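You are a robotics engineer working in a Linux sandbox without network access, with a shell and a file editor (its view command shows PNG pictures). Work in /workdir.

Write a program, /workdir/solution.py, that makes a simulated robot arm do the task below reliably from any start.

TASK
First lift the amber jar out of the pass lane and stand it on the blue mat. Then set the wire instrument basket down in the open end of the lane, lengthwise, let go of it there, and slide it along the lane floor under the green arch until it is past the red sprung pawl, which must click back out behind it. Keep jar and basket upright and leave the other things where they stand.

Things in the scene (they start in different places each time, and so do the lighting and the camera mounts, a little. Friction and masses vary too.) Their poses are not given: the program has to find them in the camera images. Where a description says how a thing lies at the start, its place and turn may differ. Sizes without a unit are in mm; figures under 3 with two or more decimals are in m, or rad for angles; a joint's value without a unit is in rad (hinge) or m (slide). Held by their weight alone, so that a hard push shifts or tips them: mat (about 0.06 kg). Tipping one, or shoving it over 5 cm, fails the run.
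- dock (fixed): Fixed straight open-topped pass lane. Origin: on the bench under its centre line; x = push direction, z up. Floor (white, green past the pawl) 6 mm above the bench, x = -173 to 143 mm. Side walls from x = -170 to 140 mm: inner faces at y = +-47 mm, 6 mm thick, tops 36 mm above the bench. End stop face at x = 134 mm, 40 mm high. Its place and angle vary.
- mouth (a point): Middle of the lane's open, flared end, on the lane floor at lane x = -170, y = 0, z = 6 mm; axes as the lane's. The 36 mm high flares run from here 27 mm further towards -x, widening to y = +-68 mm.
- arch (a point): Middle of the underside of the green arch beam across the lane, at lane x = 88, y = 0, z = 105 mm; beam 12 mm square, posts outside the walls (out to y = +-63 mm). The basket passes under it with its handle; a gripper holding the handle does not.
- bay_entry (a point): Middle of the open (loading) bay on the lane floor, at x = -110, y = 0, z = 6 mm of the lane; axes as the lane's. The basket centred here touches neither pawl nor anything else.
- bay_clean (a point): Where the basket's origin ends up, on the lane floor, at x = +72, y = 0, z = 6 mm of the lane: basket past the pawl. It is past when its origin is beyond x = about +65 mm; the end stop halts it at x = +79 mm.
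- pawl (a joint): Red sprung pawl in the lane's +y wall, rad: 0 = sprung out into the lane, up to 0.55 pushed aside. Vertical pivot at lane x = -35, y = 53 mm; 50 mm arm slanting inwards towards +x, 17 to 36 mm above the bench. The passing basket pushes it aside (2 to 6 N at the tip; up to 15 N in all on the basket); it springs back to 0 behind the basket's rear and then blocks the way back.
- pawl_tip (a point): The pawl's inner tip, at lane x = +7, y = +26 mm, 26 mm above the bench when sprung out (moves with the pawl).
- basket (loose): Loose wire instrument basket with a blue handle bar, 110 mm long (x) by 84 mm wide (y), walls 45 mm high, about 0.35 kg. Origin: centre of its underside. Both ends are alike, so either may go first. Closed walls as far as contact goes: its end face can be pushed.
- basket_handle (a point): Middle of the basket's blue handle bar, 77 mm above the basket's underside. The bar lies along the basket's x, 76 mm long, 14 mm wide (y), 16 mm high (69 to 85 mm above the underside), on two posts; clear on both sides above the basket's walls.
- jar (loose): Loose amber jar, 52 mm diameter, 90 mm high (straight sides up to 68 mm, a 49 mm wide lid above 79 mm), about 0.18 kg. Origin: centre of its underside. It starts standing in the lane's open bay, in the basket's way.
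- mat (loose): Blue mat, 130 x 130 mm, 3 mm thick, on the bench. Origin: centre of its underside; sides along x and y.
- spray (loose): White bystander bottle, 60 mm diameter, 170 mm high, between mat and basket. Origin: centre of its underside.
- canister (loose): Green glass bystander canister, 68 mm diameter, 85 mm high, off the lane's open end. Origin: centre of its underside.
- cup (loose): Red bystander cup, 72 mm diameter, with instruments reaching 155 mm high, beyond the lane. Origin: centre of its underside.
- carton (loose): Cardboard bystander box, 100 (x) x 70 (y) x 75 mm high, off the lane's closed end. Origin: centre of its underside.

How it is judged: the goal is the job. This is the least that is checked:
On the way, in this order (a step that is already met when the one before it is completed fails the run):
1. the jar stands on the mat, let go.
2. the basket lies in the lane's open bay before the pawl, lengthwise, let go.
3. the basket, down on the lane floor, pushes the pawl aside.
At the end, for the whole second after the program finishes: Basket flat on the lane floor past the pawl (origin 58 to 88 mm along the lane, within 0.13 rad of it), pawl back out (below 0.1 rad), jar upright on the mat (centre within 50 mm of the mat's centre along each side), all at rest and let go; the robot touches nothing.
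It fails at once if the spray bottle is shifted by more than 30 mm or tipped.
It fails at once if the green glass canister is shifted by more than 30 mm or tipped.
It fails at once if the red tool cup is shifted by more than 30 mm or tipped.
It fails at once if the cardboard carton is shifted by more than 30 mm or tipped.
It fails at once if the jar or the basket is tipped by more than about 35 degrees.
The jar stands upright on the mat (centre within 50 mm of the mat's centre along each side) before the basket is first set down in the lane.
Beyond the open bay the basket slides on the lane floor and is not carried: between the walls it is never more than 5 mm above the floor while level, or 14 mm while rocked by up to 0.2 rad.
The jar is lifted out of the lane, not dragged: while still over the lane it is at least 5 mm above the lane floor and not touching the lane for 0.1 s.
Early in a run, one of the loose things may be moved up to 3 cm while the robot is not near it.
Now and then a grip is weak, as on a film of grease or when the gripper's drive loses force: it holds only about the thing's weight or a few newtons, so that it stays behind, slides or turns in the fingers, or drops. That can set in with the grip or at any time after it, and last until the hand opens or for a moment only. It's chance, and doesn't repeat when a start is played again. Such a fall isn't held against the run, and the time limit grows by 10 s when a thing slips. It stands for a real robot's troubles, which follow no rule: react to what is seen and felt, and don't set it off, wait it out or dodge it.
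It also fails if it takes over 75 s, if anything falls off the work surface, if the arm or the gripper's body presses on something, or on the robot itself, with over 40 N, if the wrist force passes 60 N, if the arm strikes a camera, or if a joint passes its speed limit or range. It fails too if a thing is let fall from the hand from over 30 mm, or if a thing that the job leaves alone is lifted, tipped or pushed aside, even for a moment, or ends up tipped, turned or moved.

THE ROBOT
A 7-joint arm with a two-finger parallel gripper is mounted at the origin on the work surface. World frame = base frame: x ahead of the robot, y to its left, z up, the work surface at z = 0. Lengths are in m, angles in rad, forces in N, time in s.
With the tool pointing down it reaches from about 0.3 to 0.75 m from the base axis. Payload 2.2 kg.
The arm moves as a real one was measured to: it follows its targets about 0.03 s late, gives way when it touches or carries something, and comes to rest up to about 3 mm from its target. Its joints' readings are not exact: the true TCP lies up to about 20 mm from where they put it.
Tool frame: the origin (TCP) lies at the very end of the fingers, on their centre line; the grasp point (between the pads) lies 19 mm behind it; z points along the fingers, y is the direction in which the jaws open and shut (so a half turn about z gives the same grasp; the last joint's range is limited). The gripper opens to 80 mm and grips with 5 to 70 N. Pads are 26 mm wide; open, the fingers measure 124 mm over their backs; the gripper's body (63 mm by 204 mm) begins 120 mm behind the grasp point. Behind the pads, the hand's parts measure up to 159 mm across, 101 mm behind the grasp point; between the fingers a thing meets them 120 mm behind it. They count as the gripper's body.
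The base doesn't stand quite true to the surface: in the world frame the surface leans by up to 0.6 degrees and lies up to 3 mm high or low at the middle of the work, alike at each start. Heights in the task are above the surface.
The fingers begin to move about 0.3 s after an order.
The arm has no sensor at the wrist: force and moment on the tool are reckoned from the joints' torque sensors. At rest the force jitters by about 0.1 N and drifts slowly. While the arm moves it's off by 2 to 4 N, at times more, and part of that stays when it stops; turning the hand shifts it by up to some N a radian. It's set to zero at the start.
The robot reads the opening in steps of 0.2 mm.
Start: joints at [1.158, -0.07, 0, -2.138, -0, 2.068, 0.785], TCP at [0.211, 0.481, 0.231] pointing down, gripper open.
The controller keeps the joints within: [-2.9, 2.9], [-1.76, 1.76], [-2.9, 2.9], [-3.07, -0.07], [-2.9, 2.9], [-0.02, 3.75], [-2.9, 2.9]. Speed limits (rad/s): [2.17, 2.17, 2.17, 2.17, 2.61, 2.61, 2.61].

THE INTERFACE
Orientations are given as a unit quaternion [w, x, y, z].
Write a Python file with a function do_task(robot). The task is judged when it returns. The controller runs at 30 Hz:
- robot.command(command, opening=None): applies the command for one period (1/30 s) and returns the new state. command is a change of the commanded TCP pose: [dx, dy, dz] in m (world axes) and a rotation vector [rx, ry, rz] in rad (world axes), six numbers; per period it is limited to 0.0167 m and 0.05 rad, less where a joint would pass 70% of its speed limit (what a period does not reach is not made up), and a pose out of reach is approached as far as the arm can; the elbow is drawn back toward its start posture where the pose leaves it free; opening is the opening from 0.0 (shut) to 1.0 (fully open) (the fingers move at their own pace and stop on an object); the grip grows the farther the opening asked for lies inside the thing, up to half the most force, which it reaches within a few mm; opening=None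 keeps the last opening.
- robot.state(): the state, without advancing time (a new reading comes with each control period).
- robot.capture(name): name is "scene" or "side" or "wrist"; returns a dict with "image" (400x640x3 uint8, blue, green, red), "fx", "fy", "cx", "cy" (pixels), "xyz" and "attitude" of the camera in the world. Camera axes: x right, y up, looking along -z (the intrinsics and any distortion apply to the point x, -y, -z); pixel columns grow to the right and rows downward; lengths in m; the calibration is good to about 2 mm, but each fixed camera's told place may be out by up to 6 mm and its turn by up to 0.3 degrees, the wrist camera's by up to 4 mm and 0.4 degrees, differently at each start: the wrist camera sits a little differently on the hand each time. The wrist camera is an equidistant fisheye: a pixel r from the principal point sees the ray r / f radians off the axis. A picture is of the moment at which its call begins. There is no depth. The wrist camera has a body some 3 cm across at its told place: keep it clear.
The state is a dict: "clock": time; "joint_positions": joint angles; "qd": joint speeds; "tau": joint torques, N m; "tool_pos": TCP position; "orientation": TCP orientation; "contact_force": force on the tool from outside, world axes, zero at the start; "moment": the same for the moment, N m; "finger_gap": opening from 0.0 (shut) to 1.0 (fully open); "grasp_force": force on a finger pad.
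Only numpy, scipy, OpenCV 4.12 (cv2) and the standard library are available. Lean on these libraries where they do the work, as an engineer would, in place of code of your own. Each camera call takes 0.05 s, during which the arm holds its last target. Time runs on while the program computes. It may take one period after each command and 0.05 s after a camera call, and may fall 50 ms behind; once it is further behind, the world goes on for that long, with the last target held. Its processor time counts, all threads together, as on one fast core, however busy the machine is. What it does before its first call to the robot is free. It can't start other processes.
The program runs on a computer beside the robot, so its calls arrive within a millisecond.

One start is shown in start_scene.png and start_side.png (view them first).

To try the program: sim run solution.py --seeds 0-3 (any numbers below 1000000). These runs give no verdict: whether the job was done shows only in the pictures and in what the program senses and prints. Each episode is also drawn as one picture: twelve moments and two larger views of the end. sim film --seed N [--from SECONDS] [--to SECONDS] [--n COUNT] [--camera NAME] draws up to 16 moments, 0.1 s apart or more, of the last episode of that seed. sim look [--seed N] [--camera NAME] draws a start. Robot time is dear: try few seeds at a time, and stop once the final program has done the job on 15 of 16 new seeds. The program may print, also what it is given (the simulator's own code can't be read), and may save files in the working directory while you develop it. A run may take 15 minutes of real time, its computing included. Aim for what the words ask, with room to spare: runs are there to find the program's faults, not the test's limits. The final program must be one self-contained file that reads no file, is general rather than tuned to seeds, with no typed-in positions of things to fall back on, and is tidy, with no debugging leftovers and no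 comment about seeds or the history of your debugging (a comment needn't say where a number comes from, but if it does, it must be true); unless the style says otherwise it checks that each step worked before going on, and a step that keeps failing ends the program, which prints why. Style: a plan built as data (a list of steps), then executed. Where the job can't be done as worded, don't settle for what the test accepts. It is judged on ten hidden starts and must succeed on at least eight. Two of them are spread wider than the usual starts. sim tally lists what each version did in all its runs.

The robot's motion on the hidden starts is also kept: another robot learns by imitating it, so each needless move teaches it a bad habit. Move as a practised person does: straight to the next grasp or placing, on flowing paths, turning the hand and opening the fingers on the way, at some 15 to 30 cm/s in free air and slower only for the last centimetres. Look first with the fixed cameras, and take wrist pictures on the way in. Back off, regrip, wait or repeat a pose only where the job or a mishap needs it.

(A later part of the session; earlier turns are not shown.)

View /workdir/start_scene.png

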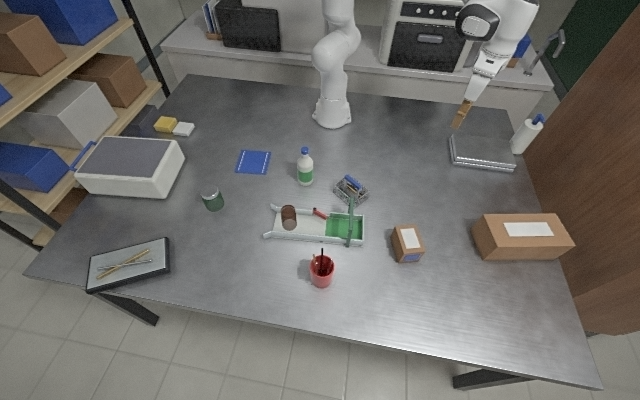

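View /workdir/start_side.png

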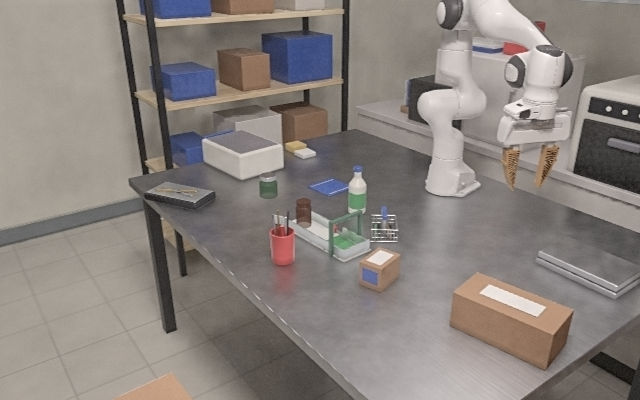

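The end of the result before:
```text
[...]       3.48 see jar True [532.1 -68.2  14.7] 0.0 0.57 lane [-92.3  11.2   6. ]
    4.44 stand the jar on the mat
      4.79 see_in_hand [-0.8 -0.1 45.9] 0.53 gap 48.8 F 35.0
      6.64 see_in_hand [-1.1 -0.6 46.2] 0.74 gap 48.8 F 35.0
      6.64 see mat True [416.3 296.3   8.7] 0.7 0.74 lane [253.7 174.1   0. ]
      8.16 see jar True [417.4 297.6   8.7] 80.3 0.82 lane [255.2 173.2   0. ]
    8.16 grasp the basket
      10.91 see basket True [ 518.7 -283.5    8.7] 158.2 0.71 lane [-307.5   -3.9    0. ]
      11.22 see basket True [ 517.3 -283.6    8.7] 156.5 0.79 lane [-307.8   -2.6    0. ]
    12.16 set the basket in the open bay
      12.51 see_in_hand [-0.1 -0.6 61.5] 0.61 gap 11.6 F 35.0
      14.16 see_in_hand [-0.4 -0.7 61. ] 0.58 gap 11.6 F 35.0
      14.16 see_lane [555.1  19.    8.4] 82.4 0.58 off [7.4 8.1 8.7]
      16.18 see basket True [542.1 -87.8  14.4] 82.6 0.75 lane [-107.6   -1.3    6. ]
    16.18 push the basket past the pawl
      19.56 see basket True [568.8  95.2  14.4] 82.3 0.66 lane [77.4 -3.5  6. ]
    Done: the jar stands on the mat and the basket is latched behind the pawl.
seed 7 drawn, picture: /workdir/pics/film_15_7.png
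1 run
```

```bash
cd /workdir; python3 dev/show.py 7; cp pics/p.png pics/p7.png; python3 dev/show.py 5; python3 -c "
import cv2,numpy as np
cv2.imwrite('pics/p.png',np.vstack([cv2.imread('pics/p.png'),cv2.imread('pics/p7.png')[:720]]))"
```

View /workdir/pics/p.png

View /workdir/pics/w.png

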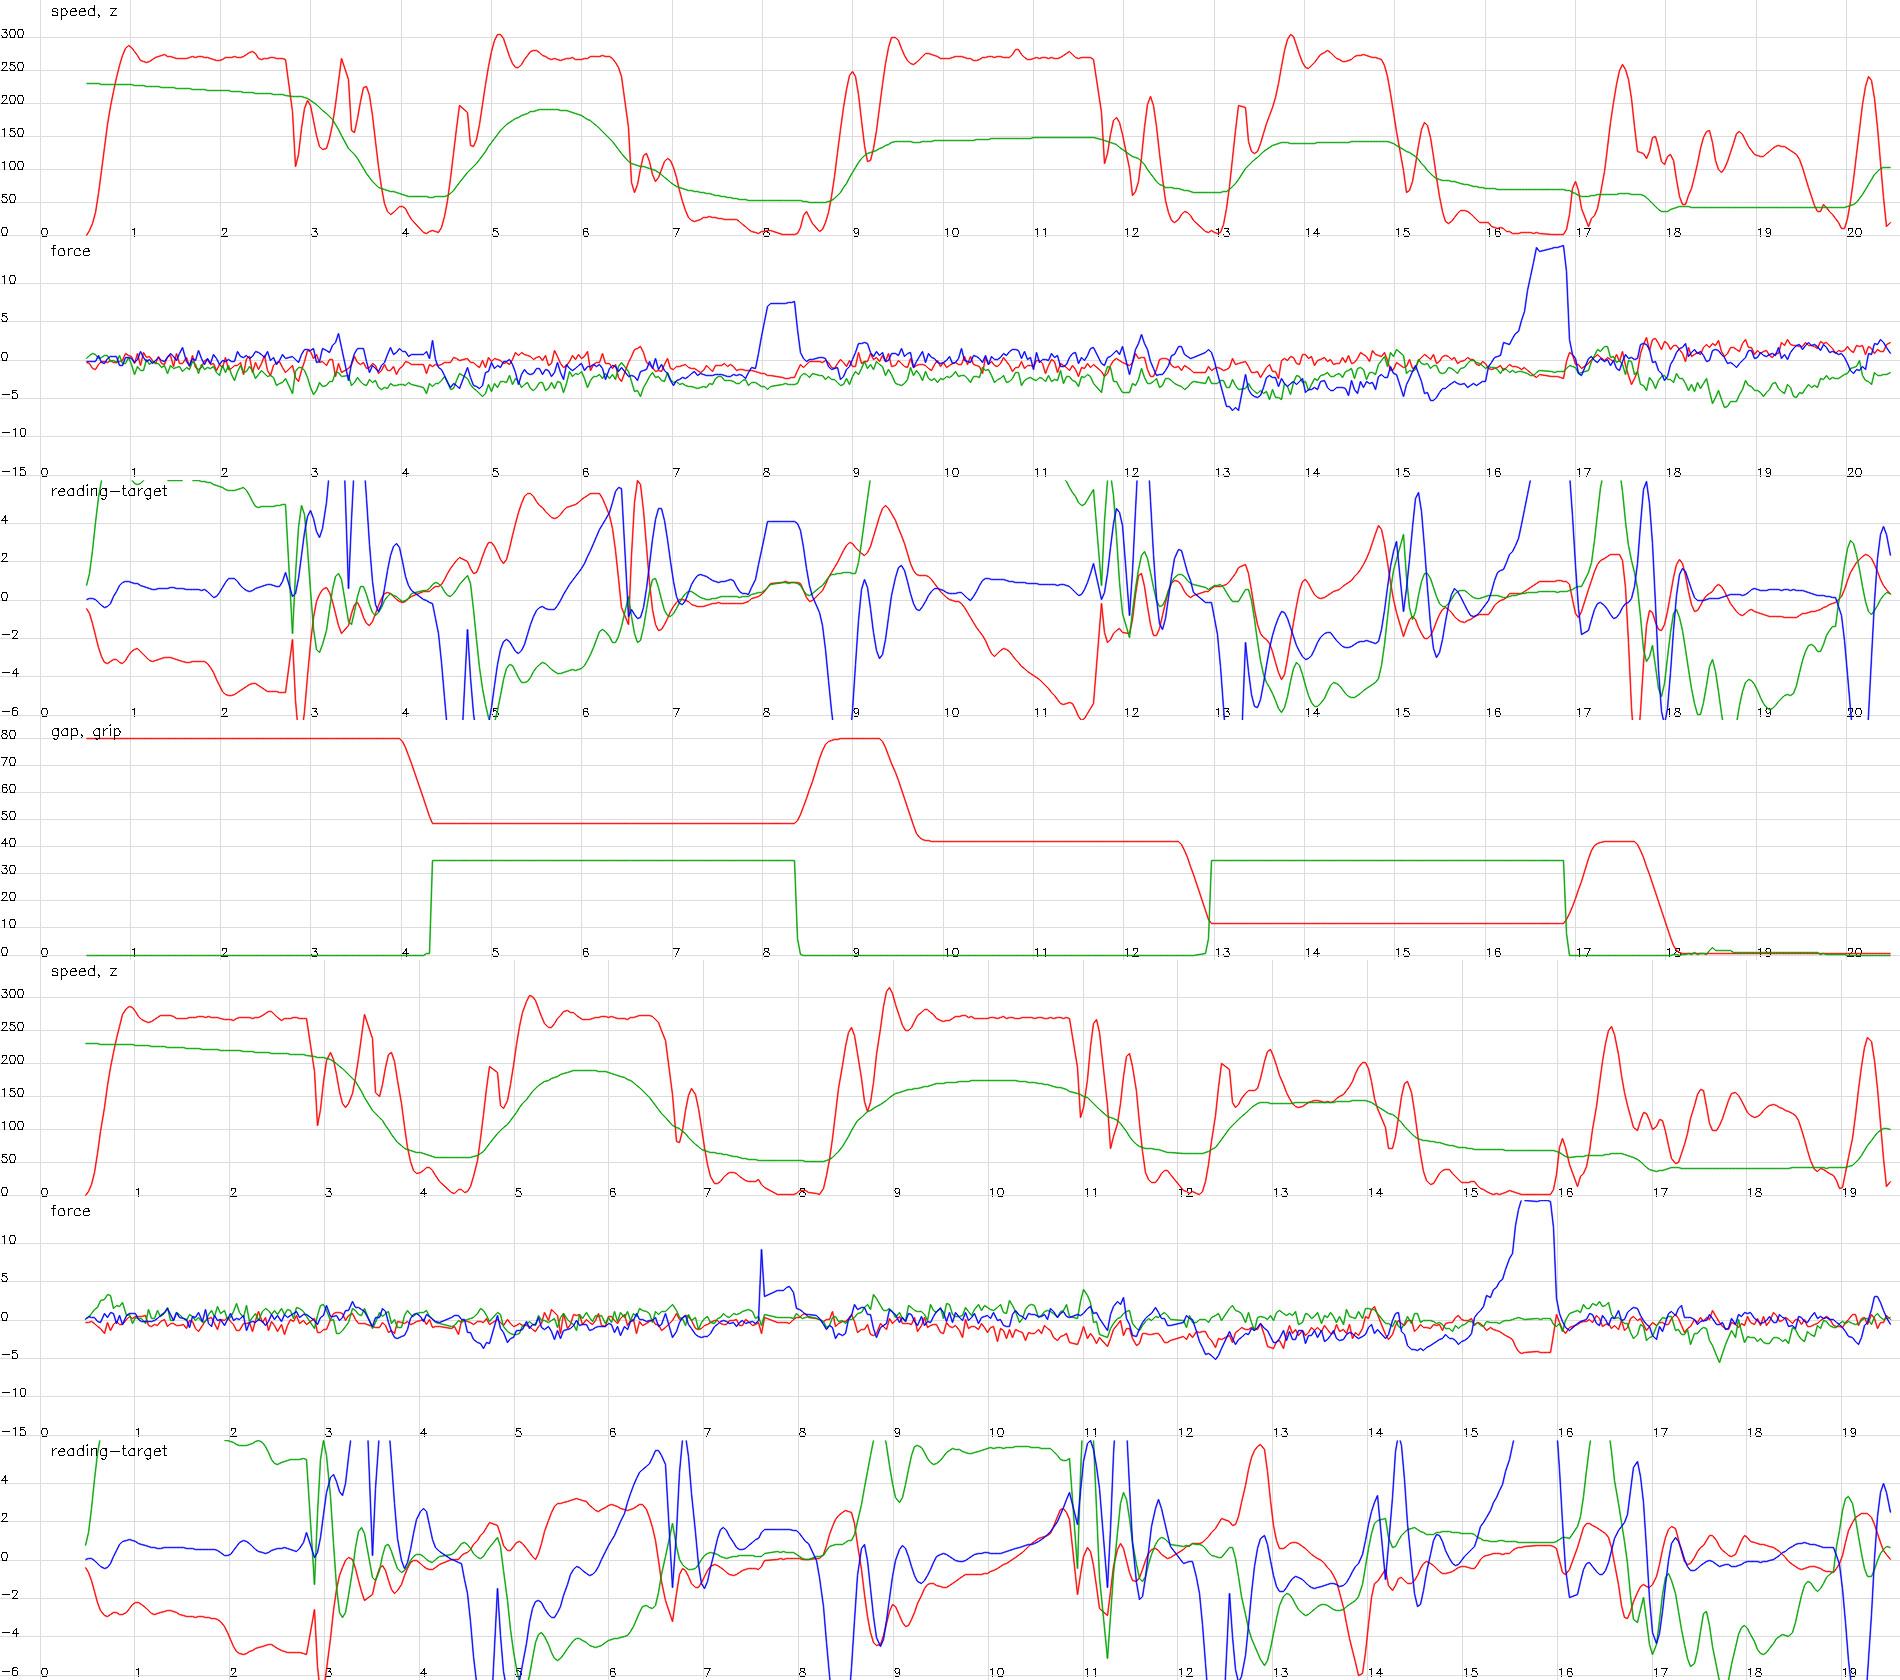

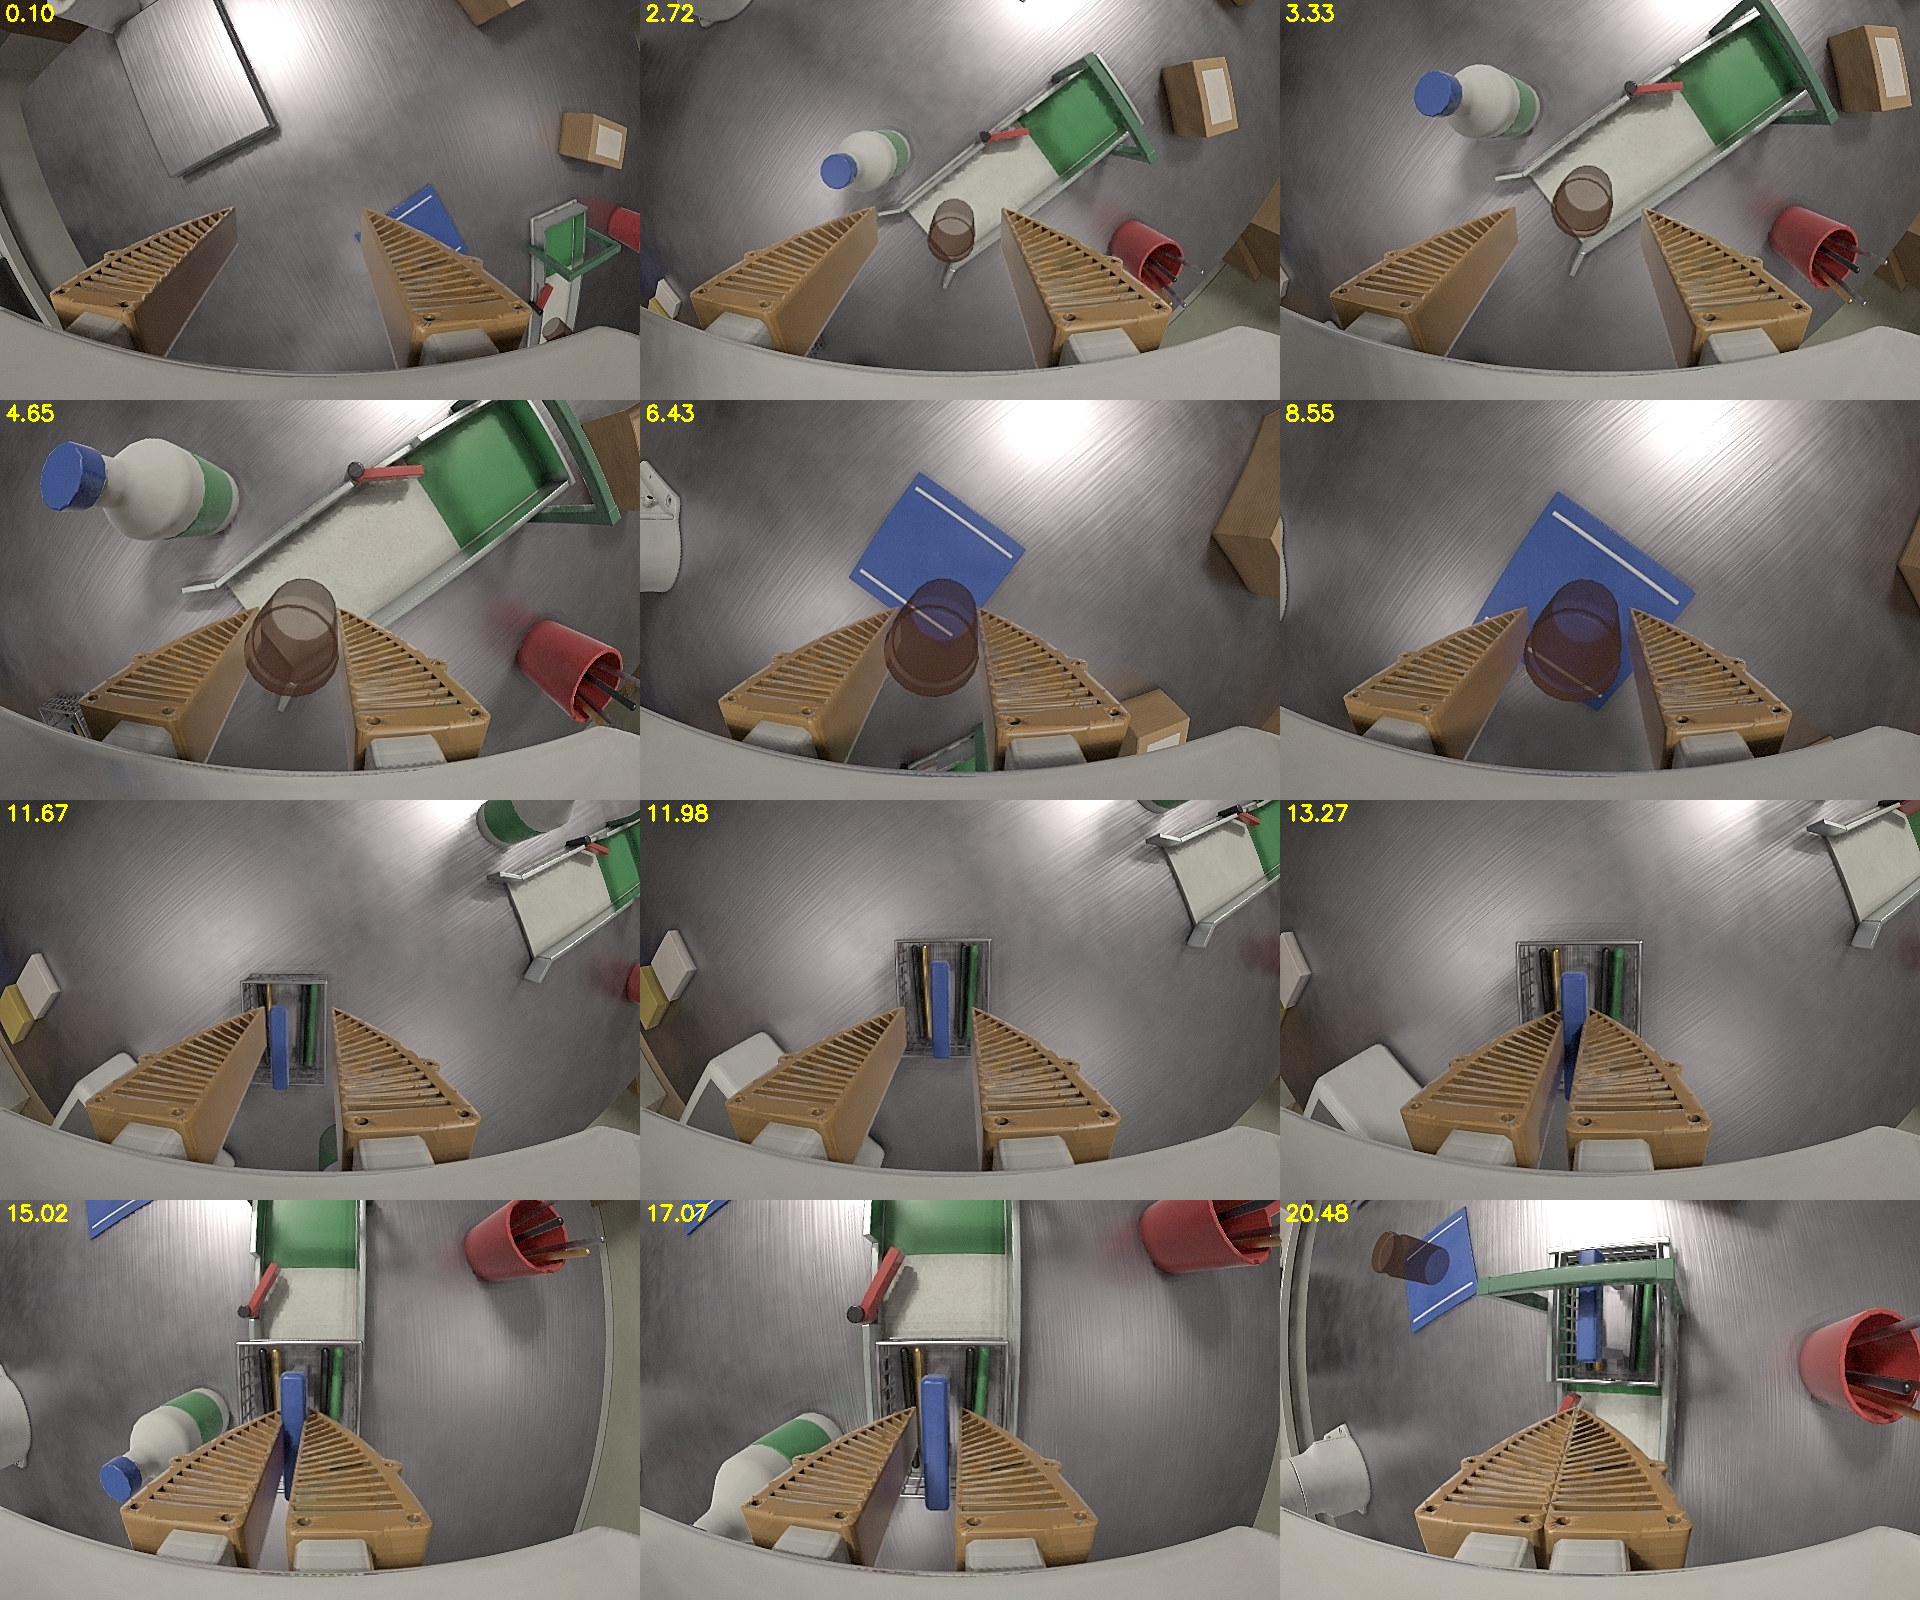

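```bash
cd /workdir; export OPENBLAS_NUM_THREADS=1; cat > dev/lib.py <<'E'
import sys,pickle,time,glob; sys.path.insert(0,'.')
from solution import *
np.set_printoptions(suppress=True,legacy='1.25',linewidth=200,precision=2)
class Fake:
    def state(s): return s.c['state']
    def capture(s,n): return s.c['shot']
def wrist(seed):
    d=pickle.load(open(f'data/run_{seed}.pkl','rb')); out=[]
    for c in d['caps']:
        if c['name']=='wrist':
            r=Fake(); r.c=c; a=Arm(r); a.camera_error=Pose(*c['err']); v=a.wrist_view(); v.c=c; v.tool=a.pose; v.things={k:Pose(*p) for k,p in c['things'].items()}; out.append(v)
    return out
def draw(im,view,model,pose,z,o=(0,0)):
    p,n,c=view.outline(model,pose)
    for u in view.project(p): cv2.circle(im,tuple((((u-o+.5)*z-.5)*16).astype(int).tolist()),16,(0,255,255),-1,cv2.LINE_AA,4)
E
cat > dev/t7.py <<'E'
from lib import *
truth={}
for s in (0,4,5,6,7):
    V=wrist(s); L=V[2].things['lane']; truth[s]=L
    for I in ((1,),(2,),(3,),(1,2),(1,2,3),(9,),(10,),(11,)):
        p=refine(LANE,L,[V[i] for i in I],(.005,.005,.005,.01,.01,.01),(3,2,1.5,1.5))
        print(s,I,L.local(p.world(mm(-110,0,0)))*1000,np.degrees(p.yaw-L.yaw).round(2),np.degrees(p.rot[:2,2]))
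    print('  mat z',[refine(MODELS['mat'],V[5].things['mat'],[V[i]],(.01,.01,.02,0,0,.05)).pos[2]*1000 for i in (4,5)])
for k in range(8):
    d=pickle.load(open(f'data/start_{k}.pkl','rb')); V=[View(d['scene']),View(d['side'])]
    _,p=find_anywhere(LANE,V,np.ones(BENCH_GRID.shape[:2],bool))
    t=time.process_time()
    R=[search(LANE.sparse(),p,V[:1],square(.015,.003),(a,),sharpness) for a in ticks(.24,.02)]; q=max(R,key=lambda r:r[0])[1]
    print(k,np.degrees([p.yaw,q.yaw]),(np.degrees(truth[k].yaw).round(1),(truth[k].pos-q.pos)*1000) if k in truth else '',[int(r[0]) for r in R],round(time.process_time()-t,3))
E
python3 dev/t7.py
```

```text
0 (1,) [-109.9    -0.1     0.42] -0.0 [-0.51 -0.13]
0 (2,) [-110.51   -0.18    1.18] -0.02 [-0.66  0.23]
0 (3,) [-111.4     0.17    0.9 ] -0.21 [-0.49 -0.03]
0 (1, 2) [-110.27   -0.16    1.08] -0.03 [-0.68  0.16]
0 (1, 2, 3) [-110.53   -0.18    1.32] -0.06 [-0.74  0.28]
0 (9,) [-112.16    0.28    1.99] -0.32 [-0.3   0.12]
0 (10,) [-112.6     0.13    1.1 ] -0.26 [-0.45  0.  ]
0 (11,) [-112.3     0.75    6.15] -0.32 [-0.3   1.31]
  mat z [-36.77391839769282, 7.4099976622456385]
4 (1,) [-110.02   -0.32    0.04] 0.0 [-0.62  0.04]
4 (2,) [-110.95    0.05    0.3 ] -0.12 [-0.68  0.09]
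4 (3,) [-111.57    0.39    0.7 ] -0.14 [-0.47  0.41]
4 (1, 2) [-110.58   -0.28    0.58] -0.04 [-0.78  0.35]
4 (1, 2, 3) [-110.89   -0.15    0.48] -0.03 [-0.67  0.47]
4 (9,) [-112.5     0.57    1.75] -0.32 [-0.09  0.42]
4 (10,) [-112.6     0.57    0.48] -0.13 [-0.42  0.24]
4 (11,) [-111.87    0.5    -0.79] 0.19 [-0.5   0.84]
  mat z [6.283534407873036, 6.0496737947712145]
5 (1,) [-110.46   -0.55   -1.11] 0.01 [-0.47  0.07]
5 (2,) [-111.76   -0.73   -2.27] 0.15 [-0.66 -0.01]
5 (3,) [-112.62   -0.82   -1.8 ] 0.13 [-0.9  -0.04]
5 (1, 2) [-110.92   -0.54   -0.89] 0.01 [-0.44  0.46]
5 (1, 2, 3) [-111.51   -0.56   -0.85] -0.07 [-0.58  0.65]
5 (9,) [-113.79   -0.46    0.12] -0.37 [-0.06 -0.07]
5 (10,) [-113.56   -1.39   -2.  ] 0.08 [-0.47 -0.04]
5 (11,) [-112.16   -2.35    2.99] 0.34 [-1.15  1.58]
  mat z [3.2254474100199775, 5.0071229520377205]
6 (1,) [-109.95   -0.3     0.2 ] 0.0 [-0.64  0.06]
6 (2,) [-110.96   -0.88    1.72] 0.13 [-0.82  0.41]
6 (3,) [-111.54   -0.52   -0.69] -0.06 [-0.86 -0.16]
6 (1, 2) [-110.23   -0.58    0.15] 0.05 [-0.83  0.18]
6 (1, 2, 3) [-110.62   -0.68    0.36] 0.04 [-0.97  0.43]
6 (9,) [-112.69    0.43    2.06] -0.5 [-0.27  0.21]
6 (10,) [-112.7    -0.42   -1.67] -0.1 [-0.63 -0.77]
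6 (11,) [-112.06   -0.21    0.22] 0.24 [-0.75  0.44]
  mat z [8.446444501672579, 8.290034442207682]
7 (1,) [-110.04   -0.48    0.04] 0.05 [-0.81  0.17]
7 (2,) [-110.93   -0.04   -0.23] 0.02 [-0.04  0.4 ]
7 (3,) [-111.66    0.26    0.04] -0.13 [-0.38  0.43]
7 (1, 2) [-110.49   -0.39    0.21] 0.02 [-0.62  0.55]
7 (1, 2, 3) [-110.79   -0.32    0.21] 0.03 [-0.52  0.6 ]
7 (9,) [-113.1     0.52    1.1 ] -0.3 [0.06 0.37]
7 (10,) [-112.81    0.51   -1.86] -0.19 [-0.32 -0.3 ]
7 (11,) [-112.08   -0.15    3.62] -0.17 [-0.86  1.09]
  mat z [5.779120674260824, 5.83580687591553]
0 [75.09 77.38] (76.8, array([15.37,  8.68,  7.58])) [81, 82, 83, 86, 87, 90, 94, 97, 102, 106, 114, 119, 124, 126, 127, 123, 119, 112, 107, 103, 99, 98, 96, 92, 90] 0.034
1 [104.96 101.52]  [83, 88, 94, 98, 104, 109, 116, 124, 129, 132, 127, 123, 117, 114, 110, 109, 109, 104, 102, 99, 97, 96, 94, 92, 90] 0.035
2 [88.7  78.38]  [104, 111, 114, 117, 117, 112, 108, 103, 103, 102, 98, 97, 90, 90, 87, 88, 85, 83, 81, 79, 78, 78, 78, 78, 77] 0.034
3 [86.2  90.78]  [72, 73, 77, 77, 81, 83, 83, 89, 95, 99, 107, 109, 113, 119, 123, 126, 129, 127, 121, 116, 113, 111, 109, 104, 100] 0.033
4 [71.23 78.1 ] (78.5, array([12.45,  8.45,  9.49])) [90, 91, 92, 94, 94, 94, 95, 96, 98, 100, 104, 107, 109, 115, 117, 123, 136, 141, 144, 141, 135, 121, 111, 107, 100] 0.033
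5 [94.63 84.32] (83.7, array([11.19, 13.34,  9.97])) [92, 101, 108, 120, 118, 115, 111, 107, 104, 101, 99, 96, 96, 95, 94, 91, 90, 88, 86, 84, 84, 82, 80, 78, 77] 0.033
6 [83.03 86.47] (86.2, array([4.9 , 9.69, 7.59])) [82, 84, 86, 84, 84, 85, 87, 89, 90, 95, 100, 106, 116, 124, 129, 132, 125, 118, 111, 104, 101, 101, 100, 96, 94] 0.032
7 [80.31 80.31] (82.4, array([13.01,  4.71,  8.66])) [87, 86, 86, 87, 89, 92, 95, 100, 105, 107, 113, 117, 121, 121, 119, 114, 110, 105, 104, 103, 98, 97, 96, 91, 88] 0.033
```

```bash
cd /workdir; export OPENBLAS_NUM_THREADS=1; PYTHONPATH=dev python3 - <<'E'
from ed import Ed
e=Ed()
e.rep('''def measure_lane(''','''def align_lane(guess, view):
    """Line the lane up with its walls in a fixed camera's picture: its coloured parts tell its turn poorly."""
    return search(LANE.sparse(), guess, [view], square(0.015, 3 * MM), ticks(0.3, 0.025), sharpness)[1]


def measure_lane(''')
e.rep("(0.005, 0.005, 0.002, 0, 0, 0.01), (1.5, 1.5))","(0.005, 0.005, 0.002, 0.008, 0.008, 0.01), (1.5, 1.5))")
e.rep('''    _, pose = search(LANE.sparse(), guess, [view], square(0.035, 5 * MM), ticks(0.14, 0.07))
    _, pose = settle(LANE, pose, [view])
''','''    _, pose = search(LANE.sparse(), guess, [view], square(0.04, 5 * MM), ticks(0.06, 0.06))
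    _, pose = settle(LANE, pose, [view])
''')
e.rep('''    turns = ticks(0.16, 0.08) if model.symmetry else (0.0,)
    _, pose = search(model.sparse(), guess, views, square(reach, 5 * MM), turns)''','''    turns = ticks(0.1 + 6 * reach, 0.1) if model.symmetry else (0.0,)
    _, pose = search(model.sparse(), guess, views, square(reach, 4 * MM), turns)''')
e.rep('''def crowding(points, rots, moving, standing):
    """For each tool pose, the sum of the squares of the room that the standing discs leave too little."""''','''def crowding(points, rots, moving, standing, wanted=ROOM):
    """For each tool pose, the sum over the standing discs of the squared lack of room."""''')
e.rep("np.maximum(ROOM - room, 0)","np.maximum(wanted - room, 0)")
e.rep("ROOM = 25 * MM   # wanted between anything that moves and anything that stands","ROOM = 25 * MM         # wanted between anything that travels and anything that stands\nCLOSE_ROOM = 10 * MM   # the same where the hand works slowly")
e.rep("moving, tall)[0]","moving, tall, CLOSE_ROOM)[0]")
e.rep("            return abs(angle) + 10 * out_of_range + 5000 * crowding(pose.pos[None], turned.rot[None], moving, tall, CLOSE_ROOM)[0]",
"            crowded = crowding(pose.pos[None], turned.rot[None], moving, tall, CLOSE_ROOM)[0]\n            return abs(angle) + 100 * out_of_range + 20000 * crowded")
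e.rep("moving, standing).max()\n            options.append((abs(roll) + 20 * height + 2000 * crowded","moving, standing, CLOSE_ROOM).max()\n            options.append((abs(roll) + 20 * height + 10000 * crowded")
# input shaping
e.rep("            done = np.interp(time, times, along)\n","            done = np.interp([time, time - ECHO], times, along) @ [0.65, 0.35]\n")
e.rep("while time < times[-1] or","while time < times[-1] + ECHO or")
e.rep("LAST_JOINT_RANGE =","ECHO = 0.17                   # s; part of each move comes half a swing of the arm late, which damps the swing\nLAST_JOINT_RANGE =")
e.rep("return lambda left: CREEP + 4.0 * np.maximum(left - creep, 0)","return lambda left: CREEP + 6.0 * np.maximum(left - creep, 0)")
e.rep('''            if score > MIN_FIXED_MATCH:
''','''            if score > MIN_FIXED_MATCH:
                pose = align_lane(pose, views[0]) if name == "lane" else pose
''')
e.rep('''        x, y, _ = lane.local(pose.pos) / MM
        height = lane.pos[2] + (LANE_FLOOR if -173 < x < 143 and abs(y) < 47 else 0)
        return Pose.level([*pose.pos[:2], height], pose.yaw)''','''        x, y, z = lane.local(pose.pos)
        support = LANE_FLOOR if -173 * MM < x < 143 * MM and abs(y) < 47 * MM else 0.0
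        return Pose.level(pose.pos + (support - z) * UP, pose.yaw)''')
e.rep("(0.001, 0.001, 0.0005, 0, 0, 0.001), (3, 2))","(0.001, 0.0002, 0, 0, 0, 0), (3, 2))")
e.rep("TOUCH = 4.0 ","TOUCH = 3.0 ")
e.rep("OVERSHOOT = 10 * MM ","OVERSHOOT = 12 * MM ")
e.between("    def see_in_hand(","    # -- choosing poses",'''    def see_in_hand(self, name, view):
        """Measure how the held thing sits; returns how far it has slid down the fingers."""
        model, hold, tool = MODELS[name], HOLDS[name], self.arm.pose
        slides = np.outer(np.arange(-3 * MM, hold.top - hold.height + 10 * MM, 3 * MM), -UP)
        _, pose = search(model, tool @ self.in_hand, [view], slides)
        pose = refine(model, pose, [view], (0.0005, 0.001, 0.005, 0, 0, 0), (4, 3, 2))
        if match(model, pose, [view])[0] > MIN_MATCH:
            x, y, z = tool.local(pose.pos)
            self.in_hand = Pose(np.array([x, y, z if z > hold.height + MIN_SLIDE else hold.height]), self.in_hand.rot)
        return self.in_hand.pos[2] - hold.height

''')
e.rep("TOUCH = 3.0 ","MIN_SLIDE = 11 * MM     # in the fingers; the wrist camera cannot tell less from none\nTOUCH = 3.0 ")
e.between("    def grasp(self","    # -- pushing",'''    def grasp(self, name):
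        arm, hold = self.arm, HOLDS[name]
        goal = self.grasp_pose(name, like=arm.target)
        astride = np.linalg.norm((goal.pos - arm.target.pos)[:2]) < 10 * MM
        if astride and self.see(name, arm.wrist_view(), 0.015):
            arm.follow(Path(arm.target, [], self.grasp_pose(name, like=goal)), gaps=[(0.015, 0.0)])
        else:
            self.reach_for(name)
        self.notice_moves(name)
        arm.wait_for(lambda: arm.state["grasp_force"] > 2 * MIN_GRIP, 0.9)
        self.in_hand = pointing_down(hold.height * UP, 0.0)

    def reach_for(self, name):
        """Go to the grasp, correcting it from wrist pictures, and order the fingers shut on arriving."""
        arm, hold = self.arm, HOLDS[name]
        goal = self.grasp_pose(name)
        depth = hold.top - hold.height
        drop = depth + (0.02 if self.lane_measured else 0.08)   # the first look must take in the whole lane
        path = transit(arm.target, goal, self.rise_needed(), drop, hand_discs(MAX_GAP), self.standing())
        sure = False

        def look(last):
            nonlocal sure
            if sure:
                return None
            view, from_close = arm.wrist_view(), last or self.lane_measured
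            if not self.lane_measured:
                self.see_lane(view)
            sure = self.lane_measured and self.see(name, view, 0.04) and from_close
            if last and not sure:
                arm.brake()
                self.find_again(name)
                raise StepFailed(f"the {name} was not where it was expected")
            return self.grasp_pose(name, like=goal)

        arm.follow(path, gaps=[(path.length - path.lead, hold.opening), (0.015, 0.0)],
                   looks=[(drop + 0.05, lambda: look(False)), (depth + 0.035, lambda: look(True))])

    def check_grip(self, name):
        gap, force = self.arm.gap, self.arm.state["grasp_force"]
        if abs(gap - HOLDS[name].width) > 5 * MM or force < MIN_GRIP:
            self.release(name)
            raise StepFailed(f"poor grip on the {name}: {force:.0f} N at a gap of {gap / MM:.0f} mm")

    def release(self, name):
        self.things[name], self.in_hand = self.resting(self.arm.pose @ self.in_hand), None
        self.sightings.pop(name, None)
        self.arm.step(gap=HOLDS[name].opening)
        self.notice_moves()
        self.arm.wait_for(lambda: self.arm.gap > HOLDS[name].width + 16 * MM, 1.5)

    def has_dropped(self, name):
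        return self.arm.gap < 0.7 * HOLDS[name].width

    def hanging_height(self):
        thing = self.arm.pose @ self.in_hand
        return max(thing.pos[2] - self.resting(thing).pos[2], 0.0)

    def touch_sensor(self, name, armed_within):
        """A function of the distance left that tells when the held thing has come down on something."""
        loads = [self.arm.force[2]]

        def touched(left):
            loads.append(self.arm.force[2])
            return left < armed_within and loads[-1] - np.median(loads) > HOLDS[name].weight + TOUCH

        return touched

    def put_down(self, name):
        """Stop, stand a badly held thing straight down, and let go, so that it can be gripped afresh."""
        arm = self.arm
        arm.brake()
        slide = self.see_in_hand(name, arm.wrist_view())
        if self.hanging_height() > 2 * MM and not self.has_dropped(name):
            down = self.hanging_height() + min(slide + 4 * MM, OVERSHOOT)
            touched = self.touch_sensor(name, 2 * OVERSHOOT)
            arm.follow(Path(arm.target, [], arm.target.shifted(-down * UP)), easing_in(6 * MM),
                       until=lambda left: touched(left) or self.has_dropped(name))
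        fell = self.has_dropped(name)
        arm.brake()
        self.release(name)
        if fell:
            self.find_again(name)

    def find_again(self, name):
        """Look for a lost thing, from higher and higher up and at last with the fixed cameras."""
        arm = self.arm
        for height in (0.11, 0.24):
            rise = self.things["lane"].pos[2] + height - arm.target.pos[2]
            if rise > 0.01:
                arm.follow(Path(arm.target, [], arm.target.shifted(rise * UP)), no_limit)
            view = arm.wrist_view()
            if not self.lane_measured:
                self.see_lane(view)
            score, pose = find_near(MODELS[name], self.resting(self.things[name]), [view], 0.09)
            if score > SURE_MATCH:
                self.things[name] = pose
                return
        score, pose = find_anywhere(MODELS[name], arm.fixed_views(), self.free_cells(name))
        if score < MIN_MATCH:
            raise StepFailed(f"the {name} is nowhere to be seen standing")
        self.things[name] = pose.shifted(self.offset)

    def carry(self, name, onto, spot):
        """Lift the held thing, stand it at a spot given in the frame of another thing, and let go."""
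        arm, hold = self.arm, HOLDS[name]
        moving = np.vstack([hand_discs(hold.opening), placed(DISCS[name] * [1, 1, 0, 1], self.in_hand)])
        standing = self.standing(name, "mat")
        above_spot = self.things[onto].world(spot) + hold.height * UP
        rot = (self.along_lane(above_spot) if MODELS[name].symmetry
               else self.roomiest(Pose(above_spot, arm.target.rot), name)).rot

        def goal():
            return Pose(self.things[onto].world(spot) - rot @ self.in_hand.pos - OVERSHOOT * UP, rot)

        def look_after_lift():
            if self.see_in_hand(name, arm.wrist_view()) > 0:
                self.put_down(name)
                raise StepFailed(f"the {name} slid in the fingers")

        def look_before_lowering():
            view = arm.wrist_view()
            self.see_in_hand(name, view)
            if onto == "lane":
                self.see_lane(view)
            else:
                view.hide((arm.pose @ self.in_hand).world(MODELS[name].edges[:, :3]))
                self.see(onto, view, 0.04)
            return goal()

        def down_or_gone(left):
            if arm.state["grasp_force"] < MIN_GRIP and left > path.tail + 0.05:
                below = arm.target.shifted(arm.braking_way() - self.hanging_height() * UP)
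                if path.length - left < path.lead or not crowding(below.pos[None], below.rot[None], moving, standing):
                    self.put_down(name)
                    raise StepFailed(f"the grip on the {name} gave way")
            return touched(left) or self.has_dropped(name)

        path = transit(arm.target, goal(), OVER_WALLS, OVER_WALLS + OVERSHOOT, moving, standing)
        touched = self.touch_sensor(name, path.tail)
        arm.follow(path, easing_in(OVERSHOOT + 2 * MM), until=down_or_gone,
                   looks=[(path.length - 0.025, look_after_lift), (path.tail + 0.025, look_before_lowering)])
        if self.has_dropped(name):
            print(f"The {name} slipped out of the fingers.")
            self.put_down(name)
            return
        if self.hanging_height() > MIN_SLIDE:
            self.see_in_hand(name, arm.wrist_view())
        if self.hanging_height() > MIN_SLIDE:
            raise StepFailed(f"the {name} met something {self.hanging_height() / MM:.0f} mm up")
        self.release(name)

    def check_placing(self, name, onto, spot):
        if not self.see(name, self.arm.wrist_view(), 0.015):
            self.find_again(name)
        error = np.abs(self.things[onto].local(self.things[name].pos) - spot)[:2]
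        askew = abs(wrap(self.things[name].yaw - self.things[onto].yaw, np.pi))
        if (error > (mm(20, 8) if onto == "lane" else mm(30, 30))).any() or (onto == "lane" and askew > 0.12):
            raise StepFailed(f"the {name} stands askew or {np.linalg.norm(error) / MM:.0f} mm from its place")

''')
e.between("    def brake(self):","    def follow(",'''    def brake(self):
        while np.linalg.norm(self.velocity) > 2 * CREEP:
            self.step(self.target.shifted(BRAKING * self.velocity * PERIOD))

    def braking_way(self):
        return self.velocity * PERIOD * BRAKING / (1 - BRAKING)

''')
e.rep("MAX_FORCE = 30.0   # N on the tool","MAX_FORCE = 30.0   # N on the tool\nBRAKING = 0.7      # share of the speed kept each period in a sudden stop")
e.rep('''def easing_in(''','''def no_limit(left):
    return np.full_like(left, CRUISE)


def easing_in(''')
e.rep('''        corners = lane.world(np.array([(back_x + 8 * MM, 0, z + 6 * MM), (back_x, 0, z - 12 * MM),
''','''        corners = lane.world(np.array([(back_x + 8 * MM, 0, max(z, OVER_RIM)), (back_x, 0, OVER_RIM - 20 * MM),
''')
e.rep("LANE_FLOOR = 6 * MM\n","OVER_RIM = 72 * MM      # height at which the finger tips pass over the rim of the basket in the lane\nLANE_FLOOR = 6 * MM\n")
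e.between("        x, _, z = lane.local(arm.pose.pos)\n","    def check_latched",'''        x = lane.local(arm.pose.pos)[0]
        self.things["basket"] = lane @ Pose.level([max(x, touch_x) + PUSH_REACH, 0, LANE_FLOOR])
        away = self.along_lane(lane.world(np.array([x - 25 * MM, 0, OVER_RIM + 15 * MM])))
        arm.follow(Path(arm.target, [], away, lead=0.01), no_limit)

''')
e.save()
E
cat > dev/t8.py <<'E'
from lib import *
import solution
for s in (0,4,5,6,7):
    V=wrist(s); T=V[3].things; r=Fake(); r.c=V[3].c; j=Job(r); j.things=T
    g=j.grasp_pose('jar'); ih=pointing_down(.042*UP,0)
    moving=np.vstack([hand_discs(.08), placed(DISCS['jar'] * [1, 1, 0, 1], ih)])
    goal=Pose(T['mat'].pos+UP*.033,g.rot)
    t=time.process_time(); p=transit(g,goal,.04,.052,moving,j.standing('jar','mat')); a=np.linspace(p.lead,p.length-p.tail,30)
    print(s,np.degrees(g.yaw-T['lane'].yaw),p.length,p.points(a)[:,2].max(),time.process_time()-t,{n:round(p.cost(moving,placed(DISCS[n],T[n]))-p.length,3) for n in T if n not in('jar','mat')},{n:T[n].pos[:2] for n in ('canister','carton')})
E
python3 dev/t8.py
```

```text
0 0.0 0.40015896871627565 0.1301939759870566 0.006154231999999982 {'cup': 0.0, 'carton': 0.0, 'lane': 0.028, 'spray': 0.0, 'canister': 0.0, 'basket': 0.0} {'canister': array([ 0.56, -0.42]), 'carton': array([0.67, 0.35])}
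4 0.0 0.4841384182067595 0.1610174617200223 0.0060906130000000225 {'cup': 0.0, 'carton': 0.0, 'lane': 0.025, 'spray': 0.0, 'canister': 0.0, 'basket': 0.0} {'canister': array([ 0.62, -0.33]), 'carton': array([0.64, 0.32])}
5 -28.647889756541154 0.500401823094402 0.1325614093182633 0.007367813000000001 {'cup': 0.0, 'carton': 0.0, 'lane': 0.031, 'spray': 0.058, 'canister': 0.0, 'basket': 0.0} {'canister': array([ 0.67, -0.4 ]), 'carton': array([0.69, 0.35])}
6 0.0 0.4761515029428599 0.13019128447945477 0.007294132999999925 {'cup': 0.0, 'carton': 0.0, 'lane': 0.038, 'spray': 0.04, 'canister': 0.0, 'basket': 0.0} {'canister': array([ 0.61, -0.42]), 'carton': array([0.6 , 0.37])}
7 0.0 0.6137593887469889 0.23011030995640436 0.009120864000000006 {'cup': 0.0, 'carton': 0.0, 'lane': 0.071, 'spray': 0.0, 'canister': 0.0, 'basket': 0.0} {'canister': array([ 0.6 , -0.35]), 'carton': array([0.63, 0.34])}
```

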